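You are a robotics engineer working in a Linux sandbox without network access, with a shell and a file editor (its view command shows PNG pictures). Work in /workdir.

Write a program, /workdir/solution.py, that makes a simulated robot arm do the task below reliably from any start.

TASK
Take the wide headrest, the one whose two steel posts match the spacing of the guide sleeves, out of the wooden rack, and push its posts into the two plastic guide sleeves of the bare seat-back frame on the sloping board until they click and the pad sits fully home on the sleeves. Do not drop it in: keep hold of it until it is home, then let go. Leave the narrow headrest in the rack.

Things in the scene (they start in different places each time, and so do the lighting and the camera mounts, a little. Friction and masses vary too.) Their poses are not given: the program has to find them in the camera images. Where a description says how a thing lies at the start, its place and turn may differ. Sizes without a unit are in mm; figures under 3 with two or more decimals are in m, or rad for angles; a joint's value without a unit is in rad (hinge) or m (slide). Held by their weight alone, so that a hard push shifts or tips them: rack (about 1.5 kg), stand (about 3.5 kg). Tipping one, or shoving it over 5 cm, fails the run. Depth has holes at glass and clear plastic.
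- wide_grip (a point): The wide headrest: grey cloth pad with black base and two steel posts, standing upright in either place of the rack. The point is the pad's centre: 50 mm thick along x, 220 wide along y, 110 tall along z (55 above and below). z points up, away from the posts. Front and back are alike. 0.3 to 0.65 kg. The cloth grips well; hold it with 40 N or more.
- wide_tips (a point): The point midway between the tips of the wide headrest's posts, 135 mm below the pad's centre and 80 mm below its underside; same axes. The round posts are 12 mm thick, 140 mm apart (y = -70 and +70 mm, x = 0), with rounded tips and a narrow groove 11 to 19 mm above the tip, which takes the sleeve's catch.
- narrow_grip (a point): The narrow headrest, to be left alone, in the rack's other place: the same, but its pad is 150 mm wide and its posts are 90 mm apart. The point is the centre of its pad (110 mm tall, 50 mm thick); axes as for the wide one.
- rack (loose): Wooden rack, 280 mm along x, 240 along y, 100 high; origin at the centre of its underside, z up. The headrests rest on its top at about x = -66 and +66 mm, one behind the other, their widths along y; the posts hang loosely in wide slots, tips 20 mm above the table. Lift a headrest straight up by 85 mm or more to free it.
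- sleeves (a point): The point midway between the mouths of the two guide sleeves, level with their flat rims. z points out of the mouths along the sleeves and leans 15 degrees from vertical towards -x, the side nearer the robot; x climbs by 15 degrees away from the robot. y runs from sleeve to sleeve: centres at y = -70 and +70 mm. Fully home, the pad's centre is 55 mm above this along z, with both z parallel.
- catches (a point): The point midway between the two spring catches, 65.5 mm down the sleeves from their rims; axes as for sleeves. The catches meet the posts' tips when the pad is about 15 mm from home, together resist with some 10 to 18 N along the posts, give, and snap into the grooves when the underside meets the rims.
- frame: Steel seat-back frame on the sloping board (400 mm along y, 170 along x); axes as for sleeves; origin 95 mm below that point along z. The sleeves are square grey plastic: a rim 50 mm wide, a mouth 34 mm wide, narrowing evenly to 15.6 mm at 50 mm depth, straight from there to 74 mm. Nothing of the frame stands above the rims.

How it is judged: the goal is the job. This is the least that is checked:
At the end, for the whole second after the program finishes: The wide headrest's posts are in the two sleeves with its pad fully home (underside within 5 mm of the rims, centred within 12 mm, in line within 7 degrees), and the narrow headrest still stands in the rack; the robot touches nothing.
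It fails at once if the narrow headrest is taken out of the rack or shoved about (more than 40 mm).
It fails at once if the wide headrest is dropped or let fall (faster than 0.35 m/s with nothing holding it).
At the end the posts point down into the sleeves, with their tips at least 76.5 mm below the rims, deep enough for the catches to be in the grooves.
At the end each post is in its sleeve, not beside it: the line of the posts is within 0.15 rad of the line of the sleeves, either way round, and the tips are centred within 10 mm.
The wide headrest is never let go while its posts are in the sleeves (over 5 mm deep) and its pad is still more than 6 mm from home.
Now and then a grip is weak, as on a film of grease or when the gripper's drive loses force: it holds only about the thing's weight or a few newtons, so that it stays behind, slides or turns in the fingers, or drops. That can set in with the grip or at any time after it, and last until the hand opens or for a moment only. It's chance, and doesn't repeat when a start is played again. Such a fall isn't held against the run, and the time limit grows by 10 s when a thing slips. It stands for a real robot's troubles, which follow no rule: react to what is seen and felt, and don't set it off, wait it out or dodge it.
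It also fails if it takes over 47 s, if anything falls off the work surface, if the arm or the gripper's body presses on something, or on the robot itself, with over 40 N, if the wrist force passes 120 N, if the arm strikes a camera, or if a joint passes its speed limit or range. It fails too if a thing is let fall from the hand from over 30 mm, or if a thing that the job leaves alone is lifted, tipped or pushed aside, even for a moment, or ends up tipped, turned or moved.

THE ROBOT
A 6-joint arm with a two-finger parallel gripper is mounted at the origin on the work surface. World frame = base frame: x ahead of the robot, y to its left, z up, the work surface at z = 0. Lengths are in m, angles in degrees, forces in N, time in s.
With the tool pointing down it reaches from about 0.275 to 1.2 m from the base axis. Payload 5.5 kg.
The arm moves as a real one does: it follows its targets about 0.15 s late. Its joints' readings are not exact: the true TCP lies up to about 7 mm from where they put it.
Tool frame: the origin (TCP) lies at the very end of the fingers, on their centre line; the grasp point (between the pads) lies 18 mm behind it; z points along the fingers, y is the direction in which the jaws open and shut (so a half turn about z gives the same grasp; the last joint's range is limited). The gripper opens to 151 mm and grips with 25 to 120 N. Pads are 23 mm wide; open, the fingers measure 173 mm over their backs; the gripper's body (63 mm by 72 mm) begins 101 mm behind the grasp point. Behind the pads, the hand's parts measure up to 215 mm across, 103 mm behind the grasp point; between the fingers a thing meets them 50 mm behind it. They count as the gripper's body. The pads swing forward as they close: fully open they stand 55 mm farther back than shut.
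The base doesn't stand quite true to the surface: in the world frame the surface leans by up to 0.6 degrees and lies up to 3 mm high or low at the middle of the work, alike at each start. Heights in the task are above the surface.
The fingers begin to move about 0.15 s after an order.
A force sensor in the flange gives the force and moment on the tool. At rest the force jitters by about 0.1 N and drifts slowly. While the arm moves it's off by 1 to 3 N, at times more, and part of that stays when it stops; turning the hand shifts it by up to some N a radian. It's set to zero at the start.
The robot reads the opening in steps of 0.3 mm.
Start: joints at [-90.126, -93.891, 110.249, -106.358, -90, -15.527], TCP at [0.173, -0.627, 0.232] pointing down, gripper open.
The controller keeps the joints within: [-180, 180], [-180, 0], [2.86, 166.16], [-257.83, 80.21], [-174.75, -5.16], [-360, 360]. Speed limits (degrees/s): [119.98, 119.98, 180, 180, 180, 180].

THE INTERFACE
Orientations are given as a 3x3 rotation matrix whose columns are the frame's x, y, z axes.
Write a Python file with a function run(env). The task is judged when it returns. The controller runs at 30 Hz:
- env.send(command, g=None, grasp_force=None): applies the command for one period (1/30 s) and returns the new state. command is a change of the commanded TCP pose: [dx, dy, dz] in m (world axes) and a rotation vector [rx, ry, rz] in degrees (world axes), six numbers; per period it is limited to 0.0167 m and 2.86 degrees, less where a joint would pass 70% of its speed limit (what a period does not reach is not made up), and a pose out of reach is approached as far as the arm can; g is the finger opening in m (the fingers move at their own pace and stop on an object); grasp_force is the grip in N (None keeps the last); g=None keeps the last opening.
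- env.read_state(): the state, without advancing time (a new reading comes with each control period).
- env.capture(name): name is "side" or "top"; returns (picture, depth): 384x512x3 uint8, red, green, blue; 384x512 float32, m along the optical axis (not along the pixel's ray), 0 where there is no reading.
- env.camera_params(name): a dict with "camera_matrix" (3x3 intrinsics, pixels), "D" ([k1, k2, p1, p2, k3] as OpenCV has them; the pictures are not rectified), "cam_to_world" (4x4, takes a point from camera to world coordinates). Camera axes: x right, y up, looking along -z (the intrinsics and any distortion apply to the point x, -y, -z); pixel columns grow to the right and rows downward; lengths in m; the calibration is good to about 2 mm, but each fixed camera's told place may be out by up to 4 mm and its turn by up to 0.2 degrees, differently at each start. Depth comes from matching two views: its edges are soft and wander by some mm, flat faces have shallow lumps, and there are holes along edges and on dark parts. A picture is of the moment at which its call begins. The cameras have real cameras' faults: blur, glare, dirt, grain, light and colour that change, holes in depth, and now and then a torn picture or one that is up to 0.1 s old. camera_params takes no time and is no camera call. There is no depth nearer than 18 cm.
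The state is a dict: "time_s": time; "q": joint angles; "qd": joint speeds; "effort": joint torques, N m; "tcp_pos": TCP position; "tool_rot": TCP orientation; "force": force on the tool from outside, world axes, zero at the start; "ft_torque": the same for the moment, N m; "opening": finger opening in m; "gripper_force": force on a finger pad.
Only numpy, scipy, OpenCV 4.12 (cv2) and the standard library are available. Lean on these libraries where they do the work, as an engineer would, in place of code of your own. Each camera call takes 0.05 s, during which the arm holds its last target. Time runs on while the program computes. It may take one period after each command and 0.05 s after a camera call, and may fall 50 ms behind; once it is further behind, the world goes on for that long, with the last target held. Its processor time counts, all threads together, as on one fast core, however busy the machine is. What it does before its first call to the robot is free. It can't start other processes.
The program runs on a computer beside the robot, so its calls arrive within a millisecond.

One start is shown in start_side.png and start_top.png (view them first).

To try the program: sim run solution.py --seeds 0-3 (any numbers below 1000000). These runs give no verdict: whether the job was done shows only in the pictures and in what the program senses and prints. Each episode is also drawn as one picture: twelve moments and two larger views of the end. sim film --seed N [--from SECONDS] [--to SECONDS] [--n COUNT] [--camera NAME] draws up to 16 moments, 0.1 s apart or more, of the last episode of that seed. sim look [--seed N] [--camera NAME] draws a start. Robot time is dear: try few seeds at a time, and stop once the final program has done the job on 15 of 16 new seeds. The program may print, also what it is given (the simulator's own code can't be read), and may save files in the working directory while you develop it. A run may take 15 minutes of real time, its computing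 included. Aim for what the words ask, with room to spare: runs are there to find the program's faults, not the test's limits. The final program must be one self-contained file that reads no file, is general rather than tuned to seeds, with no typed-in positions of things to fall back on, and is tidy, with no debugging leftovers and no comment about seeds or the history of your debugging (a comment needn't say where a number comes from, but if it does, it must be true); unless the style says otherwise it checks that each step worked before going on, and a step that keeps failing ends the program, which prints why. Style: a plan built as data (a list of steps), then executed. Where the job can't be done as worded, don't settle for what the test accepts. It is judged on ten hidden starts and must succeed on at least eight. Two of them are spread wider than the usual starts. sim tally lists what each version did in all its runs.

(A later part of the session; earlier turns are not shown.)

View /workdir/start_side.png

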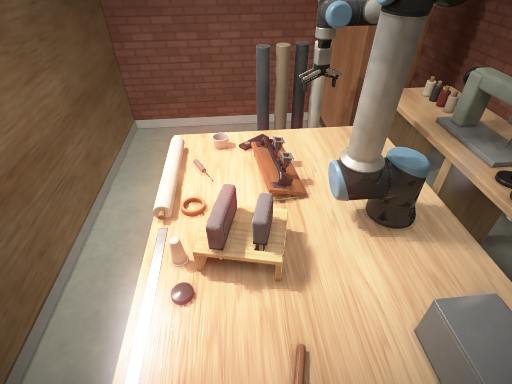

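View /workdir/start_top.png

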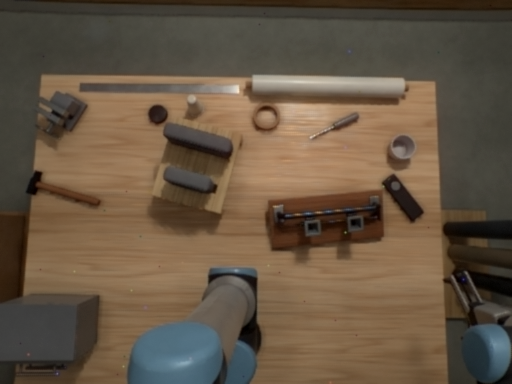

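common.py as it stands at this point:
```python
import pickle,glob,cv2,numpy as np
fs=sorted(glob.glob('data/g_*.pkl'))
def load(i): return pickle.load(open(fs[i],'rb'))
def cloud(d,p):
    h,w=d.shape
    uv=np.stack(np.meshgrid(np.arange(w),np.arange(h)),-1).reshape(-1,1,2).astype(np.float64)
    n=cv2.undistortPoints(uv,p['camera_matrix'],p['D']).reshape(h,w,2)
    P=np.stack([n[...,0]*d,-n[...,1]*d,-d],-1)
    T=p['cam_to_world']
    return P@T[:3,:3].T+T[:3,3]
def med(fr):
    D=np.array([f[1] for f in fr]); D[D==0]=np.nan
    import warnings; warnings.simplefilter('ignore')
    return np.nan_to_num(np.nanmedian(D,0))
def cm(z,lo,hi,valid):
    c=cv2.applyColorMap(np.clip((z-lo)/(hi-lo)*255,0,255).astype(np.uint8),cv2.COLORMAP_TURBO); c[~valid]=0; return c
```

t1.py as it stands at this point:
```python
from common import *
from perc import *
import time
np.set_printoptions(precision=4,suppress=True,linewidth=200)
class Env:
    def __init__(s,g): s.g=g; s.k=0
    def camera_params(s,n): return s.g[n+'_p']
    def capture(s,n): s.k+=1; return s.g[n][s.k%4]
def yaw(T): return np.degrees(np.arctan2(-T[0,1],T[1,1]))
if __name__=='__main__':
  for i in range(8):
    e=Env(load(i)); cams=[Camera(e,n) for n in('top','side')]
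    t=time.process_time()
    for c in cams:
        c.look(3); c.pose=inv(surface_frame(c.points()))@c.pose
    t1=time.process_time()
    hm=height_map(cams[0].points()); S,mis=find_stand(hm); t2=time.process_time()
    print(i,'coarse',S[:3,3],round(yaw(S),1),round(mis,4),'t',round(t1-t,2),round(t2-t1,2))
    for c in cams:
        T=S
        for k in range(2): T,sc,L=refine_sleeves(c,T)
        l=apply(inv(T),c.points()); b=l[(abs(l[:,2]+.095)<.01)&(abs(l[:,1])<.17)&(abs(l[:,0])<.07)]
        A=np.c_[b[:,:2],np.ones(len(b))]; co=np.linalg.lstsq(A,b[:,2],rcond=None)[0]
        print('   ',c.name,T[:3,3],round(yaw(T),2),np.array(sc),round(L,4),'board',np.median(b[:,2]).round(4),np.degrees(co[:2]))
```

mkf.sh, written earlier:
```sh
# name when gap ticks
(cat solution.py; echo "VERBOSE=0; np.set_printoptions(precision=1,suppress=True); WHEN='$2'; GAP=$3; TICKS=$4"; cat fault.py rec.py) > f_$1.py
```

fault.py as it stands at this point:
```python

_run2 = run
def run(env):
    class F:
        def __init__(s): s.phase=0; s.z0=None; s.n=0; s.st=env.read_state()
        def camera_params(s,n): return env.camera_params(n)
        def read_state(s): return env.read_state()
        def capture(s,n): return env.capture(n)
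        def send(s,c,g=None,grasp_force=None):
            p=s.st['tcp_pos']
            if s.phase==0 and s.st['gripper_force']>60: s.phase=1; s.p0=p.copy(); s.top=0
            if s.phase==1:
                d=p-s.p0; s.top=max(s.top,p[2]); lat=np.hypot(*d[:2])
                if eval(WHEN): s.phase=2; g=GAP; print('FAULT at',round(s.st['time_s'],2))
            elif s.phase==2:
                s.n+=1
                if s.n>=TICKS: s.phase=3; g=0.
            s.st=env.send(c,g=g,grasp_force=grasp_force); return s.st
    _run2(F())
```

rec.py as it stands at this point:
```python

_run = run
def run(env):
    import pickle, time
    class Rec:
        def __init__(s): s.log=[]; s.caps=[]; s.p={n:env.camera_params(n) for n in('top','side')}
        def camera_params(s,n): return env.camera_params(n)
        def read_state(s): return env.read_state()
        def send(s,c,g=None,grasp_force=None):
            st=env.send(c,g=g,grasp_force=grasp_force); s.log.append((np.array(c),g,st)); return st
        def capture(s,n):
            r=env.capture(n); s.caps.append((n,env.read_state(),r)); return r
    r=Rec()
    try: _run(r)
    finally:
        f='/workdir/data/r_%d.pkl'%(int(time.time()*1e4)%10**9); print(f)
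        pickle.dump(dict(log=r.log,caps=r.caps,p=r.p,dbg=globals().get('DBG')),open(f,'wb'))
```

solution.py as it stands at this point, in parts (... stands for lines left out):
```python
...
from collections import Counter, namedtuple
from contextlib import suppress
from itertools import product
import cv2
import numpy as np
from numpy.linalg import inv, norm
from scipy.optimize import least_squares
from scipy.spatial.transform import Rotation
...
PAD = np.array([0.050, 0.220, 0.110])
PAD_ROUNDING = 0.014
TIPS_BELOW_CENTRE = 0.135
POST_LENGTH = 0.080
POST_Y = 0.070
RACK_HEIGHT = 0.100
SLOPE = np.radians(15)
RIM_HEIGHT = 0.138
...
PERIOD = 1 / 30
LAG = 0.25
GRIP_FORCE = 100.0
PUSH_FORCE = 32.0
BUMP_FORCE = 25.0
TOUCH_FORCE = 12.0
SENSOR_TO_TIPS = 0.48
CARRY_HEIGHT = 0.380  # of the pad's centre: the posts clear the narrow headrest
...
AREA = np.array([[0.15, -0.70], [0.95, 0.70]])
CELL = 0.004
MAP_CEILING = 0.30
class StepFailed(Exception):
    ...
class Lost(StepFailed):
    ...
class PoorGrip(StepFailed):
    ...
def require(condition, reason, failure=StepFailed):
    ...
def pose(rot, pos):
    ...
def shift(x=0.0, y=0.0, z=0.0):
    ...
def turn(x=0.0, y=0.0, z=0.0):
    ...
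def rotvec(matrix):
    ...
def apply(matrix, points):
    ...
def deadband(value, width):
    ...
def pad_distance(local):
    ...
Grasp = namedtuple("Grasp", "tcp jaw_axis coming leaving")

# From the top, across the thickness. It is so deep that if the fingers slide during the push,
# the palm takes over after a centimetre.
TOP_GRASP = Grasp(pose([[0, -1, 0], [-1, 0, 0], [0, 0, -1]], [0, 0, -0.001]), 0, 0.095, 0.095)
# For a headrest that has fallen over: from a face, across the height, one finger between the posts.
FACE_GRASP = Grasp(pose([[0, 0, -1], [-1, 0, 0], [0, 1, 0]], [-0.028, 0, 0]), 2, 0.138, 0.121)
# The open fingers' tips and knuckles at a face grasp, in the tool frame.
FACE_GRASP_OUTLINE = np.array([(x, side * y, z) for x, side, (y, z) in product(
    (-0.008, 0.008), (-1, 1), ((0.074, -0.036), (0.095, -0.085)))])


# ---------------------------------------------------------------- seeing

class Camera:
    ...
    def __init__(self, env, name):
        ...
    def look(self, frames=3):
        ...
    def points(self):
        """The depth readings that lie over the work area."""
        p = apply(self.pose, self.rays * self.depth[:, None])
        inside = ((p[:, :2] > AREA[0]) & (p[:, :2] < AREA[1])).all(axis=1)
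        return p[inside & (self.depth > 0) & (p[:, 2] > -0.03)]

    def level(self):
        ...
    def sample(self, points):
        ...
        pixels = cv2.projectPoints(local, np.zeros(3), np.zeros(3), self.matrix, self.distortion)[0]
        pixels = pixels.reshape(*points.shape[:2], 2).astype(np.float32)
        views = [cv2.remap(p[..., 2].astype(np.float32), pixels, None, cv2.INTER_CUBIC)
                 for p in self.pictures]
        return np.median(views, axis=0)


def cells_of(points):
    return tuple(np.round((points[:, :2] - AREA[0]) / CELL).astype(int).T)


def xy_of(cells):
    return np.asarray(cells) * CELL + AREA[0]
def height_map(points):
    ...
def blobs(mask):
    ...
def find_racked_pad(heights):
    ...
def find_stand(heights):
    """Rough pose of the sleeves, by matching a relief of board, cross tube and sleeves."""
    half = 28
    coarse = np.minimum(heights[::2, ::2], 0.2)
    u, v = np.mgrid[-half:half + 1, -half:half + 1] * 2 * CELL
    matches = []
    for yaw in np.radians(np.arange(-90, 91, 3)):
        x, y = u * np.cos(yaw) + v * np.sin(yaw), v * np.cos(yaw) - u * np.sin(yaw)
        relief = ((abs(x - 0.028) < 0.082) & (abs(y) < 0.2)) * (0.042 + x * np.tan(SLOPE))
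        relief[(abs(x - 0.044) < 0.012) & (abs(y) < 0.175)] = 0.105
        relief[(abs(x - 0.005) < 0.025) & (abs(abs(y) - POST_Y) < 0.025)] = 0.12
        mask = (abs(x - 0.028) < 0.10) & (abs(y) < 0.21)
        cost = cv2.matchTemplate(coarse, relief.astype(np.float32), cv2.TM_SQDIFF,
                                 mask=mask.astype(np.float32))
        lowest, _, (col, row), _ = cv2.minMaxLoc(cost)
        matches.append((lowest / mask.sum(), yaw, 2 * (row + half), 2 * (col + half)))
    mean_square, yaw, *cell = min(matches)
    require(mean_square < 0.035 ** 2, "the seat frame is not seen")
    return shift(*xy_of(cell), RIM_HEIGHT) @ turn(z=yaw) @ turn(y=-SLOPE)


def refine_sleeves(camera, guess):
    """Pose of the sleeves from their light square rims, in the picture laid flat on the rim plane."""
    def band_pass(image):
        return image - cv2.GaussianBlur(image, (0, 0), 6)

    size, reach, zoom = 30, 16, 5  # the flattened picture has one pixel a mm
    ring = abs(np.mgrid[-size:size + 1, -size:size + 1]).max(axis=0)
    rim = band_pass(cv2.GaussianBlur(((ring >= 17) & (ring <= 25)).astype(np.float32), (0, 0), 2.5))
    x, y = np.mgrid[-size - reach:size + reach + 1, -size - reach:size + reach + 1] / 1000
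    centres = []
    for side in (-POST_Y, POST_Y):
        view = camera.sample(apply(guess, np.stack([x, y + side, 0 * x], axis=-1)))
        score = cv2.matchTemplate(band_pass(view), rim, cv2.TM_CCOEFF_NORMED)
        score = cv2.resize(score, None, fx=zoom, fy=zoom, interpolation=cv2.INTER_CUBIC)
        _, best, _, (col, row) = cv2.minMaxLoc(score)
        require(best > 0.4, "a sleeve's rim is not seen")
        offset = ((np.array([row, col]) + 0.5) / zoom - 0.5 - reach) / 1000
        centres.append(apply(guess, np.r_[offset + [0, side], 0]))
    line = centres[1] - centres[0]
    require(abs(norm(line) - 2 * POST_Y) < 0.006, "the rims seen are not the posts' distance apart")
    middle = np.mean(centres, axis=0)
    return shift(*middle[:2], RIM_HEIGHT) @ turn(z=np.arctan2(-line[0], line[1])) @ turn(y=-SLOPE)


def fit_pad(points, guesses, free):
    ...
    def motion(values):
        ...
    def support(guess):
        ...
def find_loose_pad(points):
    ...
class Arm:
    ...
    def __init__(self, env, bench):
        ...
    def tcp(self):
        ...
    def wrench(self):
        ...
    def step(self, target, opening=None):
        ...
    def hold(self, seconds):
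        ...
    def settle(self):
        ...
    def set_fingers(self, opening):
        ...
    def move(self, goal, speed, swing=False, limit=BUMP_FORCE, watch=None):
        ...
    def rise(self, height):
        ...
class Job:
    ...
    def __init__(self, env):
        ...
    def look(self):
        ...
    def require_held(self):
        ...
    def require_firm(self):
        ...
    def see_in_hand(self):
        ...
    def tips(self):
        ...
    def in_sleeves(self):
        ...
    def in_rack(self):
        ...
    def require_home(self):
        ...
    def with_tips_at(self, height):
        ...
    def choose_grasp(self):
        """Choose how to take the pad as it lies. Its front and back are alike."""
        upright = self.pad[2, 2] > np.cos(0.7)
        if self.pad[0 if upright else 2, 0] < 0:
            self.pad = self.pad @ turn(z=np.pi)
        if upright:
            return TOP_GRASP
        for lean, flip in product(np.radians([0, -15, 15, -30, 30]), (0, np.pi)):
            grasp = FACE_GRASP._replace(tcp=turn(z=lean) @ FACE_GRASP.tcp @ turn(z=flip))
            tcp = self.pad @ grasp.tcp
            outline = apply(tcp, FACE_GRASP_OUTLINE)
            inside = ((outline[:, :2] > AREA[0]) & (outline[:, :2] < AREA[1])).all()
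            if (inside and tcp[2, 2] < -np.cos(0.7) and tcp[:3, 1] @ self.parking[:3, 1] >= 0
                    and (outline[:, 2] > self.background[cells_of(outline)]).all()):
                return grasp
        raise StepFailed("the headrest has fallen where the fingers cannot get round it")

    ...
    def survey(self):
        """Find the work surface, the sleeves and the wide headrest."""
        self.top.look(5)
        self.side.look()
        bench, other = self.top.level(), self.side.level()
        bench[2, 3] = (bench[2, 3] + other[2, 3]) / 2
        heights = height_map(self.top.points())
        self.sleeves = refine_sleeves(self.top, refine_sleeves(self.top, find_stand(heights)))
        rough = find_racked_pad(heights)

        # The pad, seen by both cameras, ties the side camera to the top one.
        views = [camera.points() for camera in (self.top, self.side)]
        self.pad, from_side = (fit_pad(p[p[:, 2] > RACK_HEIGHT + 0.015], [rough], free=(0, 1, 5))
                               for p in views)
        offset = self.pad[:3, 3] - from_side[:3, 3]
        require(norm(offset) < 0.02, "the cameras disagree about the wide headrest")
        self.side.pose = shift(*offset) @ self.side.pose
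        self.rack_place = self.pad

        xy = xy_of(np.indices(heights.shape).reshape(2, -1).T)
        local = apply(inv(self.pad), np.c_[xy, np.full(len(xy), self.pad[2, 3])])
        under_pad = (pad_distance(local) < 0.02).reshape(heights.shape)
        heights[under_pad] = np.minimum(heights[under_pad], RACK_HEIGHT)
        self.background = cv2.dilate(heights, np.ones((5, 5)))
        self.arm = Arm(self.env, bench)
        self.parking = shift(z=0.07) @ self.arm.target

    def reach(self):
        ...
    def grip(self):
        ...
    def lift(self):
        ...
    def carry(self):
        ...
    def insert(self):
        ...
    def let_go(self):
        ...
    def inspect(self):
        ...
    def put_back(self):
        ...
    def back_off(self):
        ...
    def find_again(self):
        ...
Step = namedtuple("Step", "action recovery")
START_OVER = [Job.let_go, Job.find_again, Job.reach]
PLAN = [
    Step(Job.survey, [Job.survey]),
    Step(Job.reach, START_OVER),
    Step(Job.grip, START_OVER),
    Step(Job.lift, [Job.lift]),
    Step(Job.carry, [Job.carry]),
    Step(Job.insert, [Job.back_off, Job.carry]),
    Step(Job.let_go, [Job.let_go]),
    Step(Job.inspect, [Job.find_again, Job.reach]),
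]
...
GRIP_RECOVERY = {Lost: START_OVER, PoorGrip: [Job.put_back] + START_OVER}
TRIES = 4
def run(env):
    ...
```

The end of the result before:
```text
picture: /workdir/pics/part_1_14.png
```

```bash
cd /workdir; python3 - <<'E'
s=open('solution.py').read()
def rep(a,b):
    global s
    assert s.count(a)==1,(s.count(a),a); s=s.replace(a,b)
rep('''    half = 28
    coarse = np.minimum(heights[::2, ::2], 0.2)
''','''    half = 28
    coarse = np.pad(np.minimum(heights[::2, ::2], 0.2), half)
''')
rep("2 * (row + half), 2 * (col + half)","2 * row, 2 * col")
rep("size, reach, zoom = 30, 16, 5","size, reach, zoom = 30, 20, 5")
rep('''        require(best > 0.4,''','''        if SHARE: print("   rim", round(best, 2), end="")  # DEV
        require(best > 0.4,''')
rep('''def cells_of(points):''','''def in_area(points):
    return ((points[:, :2] > AREA[0]) & (points[:, :2] < AREA[1])).all(axis=1)


def cells_of(points):''')
rep('''        inside = ((p[:, :2] > AREA[0]) & (p[:, :2] < AREA[1])).all(axis=1)
        return p[inside & ''','''        return p[in_area(p) & ''')
a=s.index("        for lean, flip in product("); b=s.index('        raise StepFailed("the headrest has fallen where')
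s=s[:a]+'''        for (lean, aside), flip in product(FACE_GRASP_VARIANTS, (0, np.pi)):
            variant = shift(y=aside) @ turn(z=np.radians(lean)) @ FACE_GRASP.tcp @ turn(z=flip)
            tcp = self.pad @ variant
            outline = apply(tcp, FACE_GRASP_OUTLINE)
            wrist = tcp @ shift(z=-0.45)
            easy = (tcp[2, 2] < -np.cos(0.7) and norm(wrist[:2, 3]) > 0.26
                    and tcp[:3, 1] @ self.parking[:3, 1] >= 0)
            if easy and in_area(outline).all():
                if (outline[:, 2] > self.background[cells_of(outline)]).all():
                    return FACE_GRASP._replace(tcp=variant)
'''+s[b:]
rep('''# The open fingers' tips''','''# Leans (degrees) and sideways shifts of a face grasp at which the finger fits between the sleeves.
FACE_GRASP_VARIANTS = [(0, 0), (0, 0.018), (0, -0.018), (15, 0), (-15, 0), (30, 0), (-30, 0)]
# The open fingers' tips''')
a=s.index("        self.sleeves = refine_sleeves(self.top, refine_sleeves"); b=s.index("        xy = xy_of(np.indices")
s=s[:a]+'''
        def fit_racked(camera, guess):
            points = camera.points()
            return fit_pad(points[points[:, 2] > RACK_HEIGHT + 0.015], [guess], free=(0, 1, 5))

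        self.pad = self.rack_place = fit_racked(self.top, find_racked_pad(heights))
        with suppress(StepFailed):  # If it sees the pad too, tie the side camera to the top one.
            offset = (self.pad - fit_racked(self.side, self.pad))[:3, 3]
            self.side.pose = shift(*offset) @ self.side.pose

        stand = find_stand(heights)
        try:
            self.sleeves = refine_sleeves(self.top, refine_sleeves(self.top, stand))
        except StepFailed:
            self.sleeves = refine_sleeves(self.side, refine_sleeves(self.side, stand))

'''+s[b:]
open('solution.py','w').write(s)
E
cat > t6.py <<'E'
from common import *
import solution as S, sys, time
from t1 import yaw
S.SHARE=1
np.set_printoptions(precision=1,suppress=True)
class REnv:
    def __init__(s,r): s.r=r; s.k=0; s.state=r['caps'][0][1]
    def camera_params(s,n): return s.r['p'][n]
    def read_state(s): return s.state
    def capture(s,n):
        c=s.r['caps'][s.k]; assert c[0]==n; s.k+=1; s.state=c[1]; return c[2]
for f in sorted(glob.glob('data/r_*.pkl'))[2:]:
    r=pickle.load(open(f,'rb')); e=REnv(r); j=S.Job(e); t=time.process_time(); S.SHARE=0; j.survey(); t=time.process_time()-t
    c=S.find_stand(S.height_map(j.top.points())); S.SHARE=1; S.refine_sleeves(j.top,j.sleeves)
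    try: d=(S.inv(j.sleeves)@S.refine_sleeves(j.side,S.refine_sleeves(j.side,c)))[:2,3]*1e3
    except S.StepFailed as x: d=x
    print(' |',j.sleeves[:2,3]*1e3,round(yaw(j.sleeves)),'coarse',(S.inv(j.sleeves)@c)[:2,3]*1e3,round(yaw(c)-yaw(j.sleeves),1),'side',d,'pad',j.pad[:2,3]*1e3,round(yaw(j.pad)),round(t,2))
E
python3 t6.py
```

```text
   rim 0.86   rim 0.84   rim 0.9   rim 0.89   rim 0.9   rim 0.89 | [583.1 219.1] -12 coarse [ 4.8 10.1] -0.1 side [-2.2  2.2] pad [ 583.6 -229. ] -7 0.8
   rim 0.81   rim 0.89   rim 0.76   rim 0.9   rim 0.75   rim 0.9 | [483.7 248.6] -14 coarse [1.4 3.9] -1.1 side [0.6 2. ] pad [ 496.7 -156.4] 35 0.82
   rim 0.79   rim 0.8   rim 0.55   rim 0.29 | [ 485.6 -349.2] 13 coarse [-1.  -6.7] -0.8 side a sleeve's rim is not seen pad [698.5 144.8] -14 0.74
   rim 0.82   rim 0.85   rim 0.65   rim 0.8   rim 0.62   rim 0.8 | [ 535.4 -313.9] 2 coarse [ -1.7 -10. ] 0.8 side [1.  5.9] pad [468.1 175.1] -2 0.82
   rim 0.84   rim 0.8   rim 0.78   rim 0.89   rim 0.78   rim 0.89 | [605.5 126.6] -4 coarse [7.9 5.9] 0.5 side [ 2.8 -1.2] pad [ 602.  -266.7] 6 0.74
   rim 0.77   rim 0.73   rim 0.52   rim 0.89   rim 0.53   rim 0.9 | [600.7 171. ] -12 coarse [4.8 2.1] 0.1 side [-2.1  2.3] pad [ 599.2 -318.7] -6 0.77
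   rim 0.81   rim 0.85   rim 0.37 | [ 413.5 -270.9] -8 coarse [ 1.1 -5. ] -1.2 side a sleeve's rim is not seen pad [443.  129.4] 12 0.74
   rim 0.86   rim 0.86   rim 0.63   rim 0.82   rim 0.62   rim 0.81 | [ 395.2 -195.3] -6 coarse [ 2.8 -0.4] 0.2 side [3.  3.5] pad [451.  346.4] -12 0.78
   rim 0.83   rim 0.81   rim 0.22 | [ 450.8 -190.9] 8 coarse [ 2.3 -5.5] 1.1 side a sleeve's rim is not seen pad [539.4 172.5] -3 0.75
   rim 0.86   rim 0.79   rim 0.9   rim 0.89   rim 0.9   rim 0.89 | [570.8 309.9] -10 coarse [2.  6.5] 1.0 side [-1.8  1.6] pad [ 510.5 -325.1] -8 0.82
   rim 0.8   rim 0.75   rim 0.71   rim 0.86   rim 0.71   rim 0.87 | [576.5 291.4] -13 coarse [3.2 9.6] -1.6 side [-2.6  3.2] pad [ 494.4 -271.8] -17 0.76
   rim 0.88   rim 0.86   rim 0.89   rim 0.89   rim 0.89   rim 0.89 | [484.7 210.3] 8 coarse [2.6 9.4] 0.7 side [-0.9  0.4] pad [ 482.8 -219.9] 15 0.74
   rim 0.83   rim 0.87   rim 0.35 | [ 411.6 -224.6] -9 coarse [ 2.8 -3. ] -0.0 side a sleeve's rim is not seen pad [516.2 153.9] -2 0.76
   rim 0.84   rim 0.83   rim 0.49   rim 0.85   rim 0.49   rim 0.85 | [ 474.3 -150.3] -7 coarse [ 4.2 -5.2] 0.9 side [0.1 5.3] pad [390.  331.9] -13 0.81
   rim 0.88   rim 0.88   rim 0.68   rim 0.77   rim 0.69   rim 0.76 | [ 598.3 -182.4] 10 coarse [-1.3 -5.4] 1.5 side [4.1 7.3] pad [453.8 303.5] -3 0.76
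   rim 0.8   rim 0.81   rim 0.87   rim 0.87   rim 0.87   rim 0.87 | [616.5 163.5] -13 coarse [3.3 9.6] 0.9 side [0.3 2.6] pad [ 534.2 -374. ] -32 0.74
   rim 0.88   rim 0.89   rim 0.69   rim 0.77   rim 0.69   rim 0.77 | [ 598.1 -182.5] 11 coarse [-1.1 -5.4] 1.3 side [4.6 7.1] pad [454.1 303.6] -3 0.75
```

```bash
cd /workdir; python3 - <<'E'
s=open('fault.py').read()
s=s.replace("if eval(WHEN): s.phase=2; g=GAP; print","if eval(WHEN): s.phase=2; g=GAP if GAP>0 else None; print")
s=s.replace("""                if s.n>=TICKS: s.phase=3; g=0.
""","""                if GAP==-2: c=np.array(c)+[.0016,0,0,0,0,0]
                if s.n>=TICKS: s.phase=3; g=0. if GAP>0 else g
""")
s=s.replace("grasp_force=grasp_force); return s.st","grasp_force=grasp_force)\n            return dict(s.st,gripper_force=70.) if s.phase==2 and GAP==-1 else s.st")
open('fault.py','w').write(s)
E
sed -i 's/SHARE=1; VERBOSE=1;/SHARE=0; VERBOSE=0;/; s/cat fault.py rec.py/cat fault.py/' mkf.sh
sh mkf.sh sag 'd[2]>0.005' -1 40; sh mkf.sh midlift 'd[2]>0.15' 0.056 14; sh mkf.sh sleeve 'lat>0.2 and p[2]<0.275' 0.07 20; sh mkf.sh miss 'lat>0.2 and p[2]<0.29' -2 10;  sh mkf.sh carry 'lat>0.10' 0.056 12
(sim run f_sag.py --seeds 16; sim run f_midlift.py --seeds 17; sim run f_sleeve.py --seeds 18;  sim run f_miss.py --seeds 19; sim run f_carry.py --seeds 20) | grep -v '^1 run'
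```

```text
seed 16: ran (35.41 s, 0.34 s of it while the program computed)
  peaks (forces smoothed over 0.04 s; joint_speed as a share of its limit): {'wrist_N': 55.84, 'joint_speed': 0.32}
  printed:
    FAULT at 8.78
    lift failed at 8.8 s: the grip has sagged to 70 N
    found seated [363.4 253.7 154.4] [368.3 255.9 155. ] [-256.9  627.   -53.9]
    lift 1.5 0.5
    hover 0.4 2.2 [-3.1  5.6 50.9] [ -62.3 -105.   114.3 -106.9  -76.5   33. ]
    stop 93.4 [-2.5  1.1] 0.11 [-2.   1.3 30.9]
    home [ -3.2   1.4 -78.9]
    end [ -4.2   5.7 -80.4]
    The wide headrest is home.
seed 16 drawn, picture: /workdir/pics/film_29_16.png
seed 17: ran (22.86 s, 0.46 s of it while the program computed)
  peaks (forces smoothed over 0.04 s; joint_speed as a share of its limit): {'wrist_N': 13.13, 'joint_speed': 0.28}
  printed:
    FAULT at 6.67
    lift failed at 6.8 s: the grip has sagged to 29 N
    put_back failed at 7.7 s: the headrest is not between the fingers
    found [ 504.3 -298.9  152.9] [[0.74, -0.04, 0.67], [0.03, 1.0, 0.02], [-0.67, 0.01, 0.74]]
    reach failed at 12.3 s: the headrest has fallen where the fingers cannot get round it
    found [ 503.8 -298.4  152.9] [[0.74, -0.03, 0.68], [0.03, 1.0, 0.02], [-0.68, 0.01, 0.74]]
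    reach failed at 15.4 s: the headrest has fallen where the fingers cannot get round it
    found [ 504.1 -299.   153.2] [[0.73, -0.03, 0.68], [0.03, 1.0, 0.02], [-0.68, 0.01, 0.73]]
    reach failed at 18.5 s: the headrest has fallen where the fingers cannot get round it
    found [ 504.4 -298.4  153.2] [[0.73, -0.03, 0.68], [0.03, 1.0, 0.01], [-0.68, 0.01, 0.73]]
    reach failed at 21.6 s: the headrest has fallen where the fingers cannot get round it
    Giving up at reach: the headrest has fallen where the fingers cannot get round it
seed 17 drawn, picture: /workdir/pics/film_30_17.png
seed 18: ran (47.92 s, 0.32 s of it while the program computed)
  peaks (forces smoothed over 0.04 s; joint_speed as a share of its limit): {'wrist_N': 39.57, 'joint_speed': 0.41}
  printed:
    lift failed at 8.2 s: the grip has sagged to 79 N
    found seated [516.8 307.  155. ] [517.6 306.9 155. ] [ -66.1  617.3 -104.5]
    lift failed at 14.3 s: the grip has sagged to 58 N
    found seated [516.2 306.6 154.7] [517.6 306.9 155. ] [ -66.6  616.9 -104.6]
    lift 1.2 0.3
    hover -0.1 0.7 [-8.5  5.9 51.1] [ -73.1 -124.4  125.3  -97.8  -76.2   29.8]
    FAULT at 27.22
    insert failed at 27.5 s: the headrest is not between the fingers
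    found seated [ 398.6 -297.2  187.3] [517.6 306.9 155. ] [-12.3   1.8 -80.7]
    stop 81.8 [-0.6  1.3] 0.10 [-2.1  2.7 28.7]
    home [-15.8   1.6 -80. ]
    end [-20.2   1.8 -80.2]
    inspect failed at 35.8 s: the pad is not home: its underside is at [-20.   2.  -0.] mm
    found [ 392.1 -296.1  186. ] [[0.89, 0.21, -0.39], [-0.2, 0.98, 0.08], [0.4, 0.01, 0.92]]
    stop 79.3 [1.5 1.7] -0.19 [-4.1  0.3 28.7]
    home [ -1.3   2.6 -78.8]
    insert failed at 44.0 s: the pad is not home: its underside is at [-14.   2.   0.] mm
    stop 81.3 [-0.1  0.7] 0.51 [-5.7  1.9 33.7]
    home [ -1.3   4.8 -79.3]
    insert failed at 45.5 s: the pad is not home: its underside is at [-14.   4.  -0.] mm
    stop 81.3 [0.2 0.5] -0.03 [-4.6  0.7 28.5]
    home [ -1.5   4.5 -78.7]
    insert failed at 46.6 s: the pad is not home: its underside is at [-14.   4.   0.] mm
    Giving up at insert: the pad is not home: its underside is at [-14.   4.   0.] mm
seed 18 drawn, picture: /workdir/pics/film_31_18.png
seed 19: ran (24.84 s, 0.21 s of it while the program computed)
  peaks (forces smoothed over 0.04 s; joint_speed as a share of its limit): {'wrist_N': 30.39, 'joint_speed': 0.33}
  printed:
    lift -0.1 0.8
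    hover 2.3 0.0 [-4.9  3.2 47.3] [ -47.8 -113.1  120.8 -109.6  -80.1   55.7]
    FAULT at 14.18
    stop 83.2 [-12.9  -4.7] 0.48 [-0.7  2.  29.9]
    home [  1.4  -3.1 -79.7]
    end [  1.7  -2.5 -80.3]
    The wide headrest is home.
seed 19 drawn, picture: /workdir/pics/film_32_19.png
seed 20: ran (35.89 s, 0.49 s of it while the program computed)
  peaks (forces smoothed over 0.04 s; joint_speed as a share of its limit): {'wrist_N': 12.37, 'joint_speed': 0.37}
  printed:
    lift failed at 8.6 s: the grip has sagged to 88 N
    found seated [499.3 304.  155.2] [501.2 303.9 155. ] [ -81.1  633.8 -100.3]
    lift -1.2 0.0
    FAULT at 18.97
    carry failed at 19.7 s: the headrest is not between the fingers
    found [674.5  67.7  35.6] [[-0.25, -0.03, 0.97], [0.04, -1.0, -0.02], [0.97, 0.03, 0.25]]
    reach failed at 25.3 s: the headrest has fallen where the fingers cannot get round it
    found [673.5  68.3  35.7] [[-0.25, -0.02, 0.97], [0.03, -1.0, -0.01], [0.97, 0.03, 0.25]]
    reach failed at 28.4 s: the headrest has fallen where the fingers cannot get round it
    found [673.6  68.6  35.6] [[-0.25, -0.02, 0.97], [0.04, -1.0, -0.02], [0.97, 0.03, 0.25]]
    reach failed at 31.5 s: the headrest has fallen where the fingers cannot get round it
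    found [673.6  67.2  35.6] [[-0.25, -0.03, 0.97], [0.04, -1.0, -0.02], [0.97, 0.03, 0.25]]
    reach failed at 34.6 s: the headrest has fallen where the fingers cannot get round it
    Giving up at reach: the headrest has fallen where the fingers cannot get round it
seed 20 drawn, picture: /workdir/pics/film_33_20.png
```

View /workdir/pics/film_31_18.png

View /workdir/pics/film_30_17.png

View /workdir/pics/film_33_20.png

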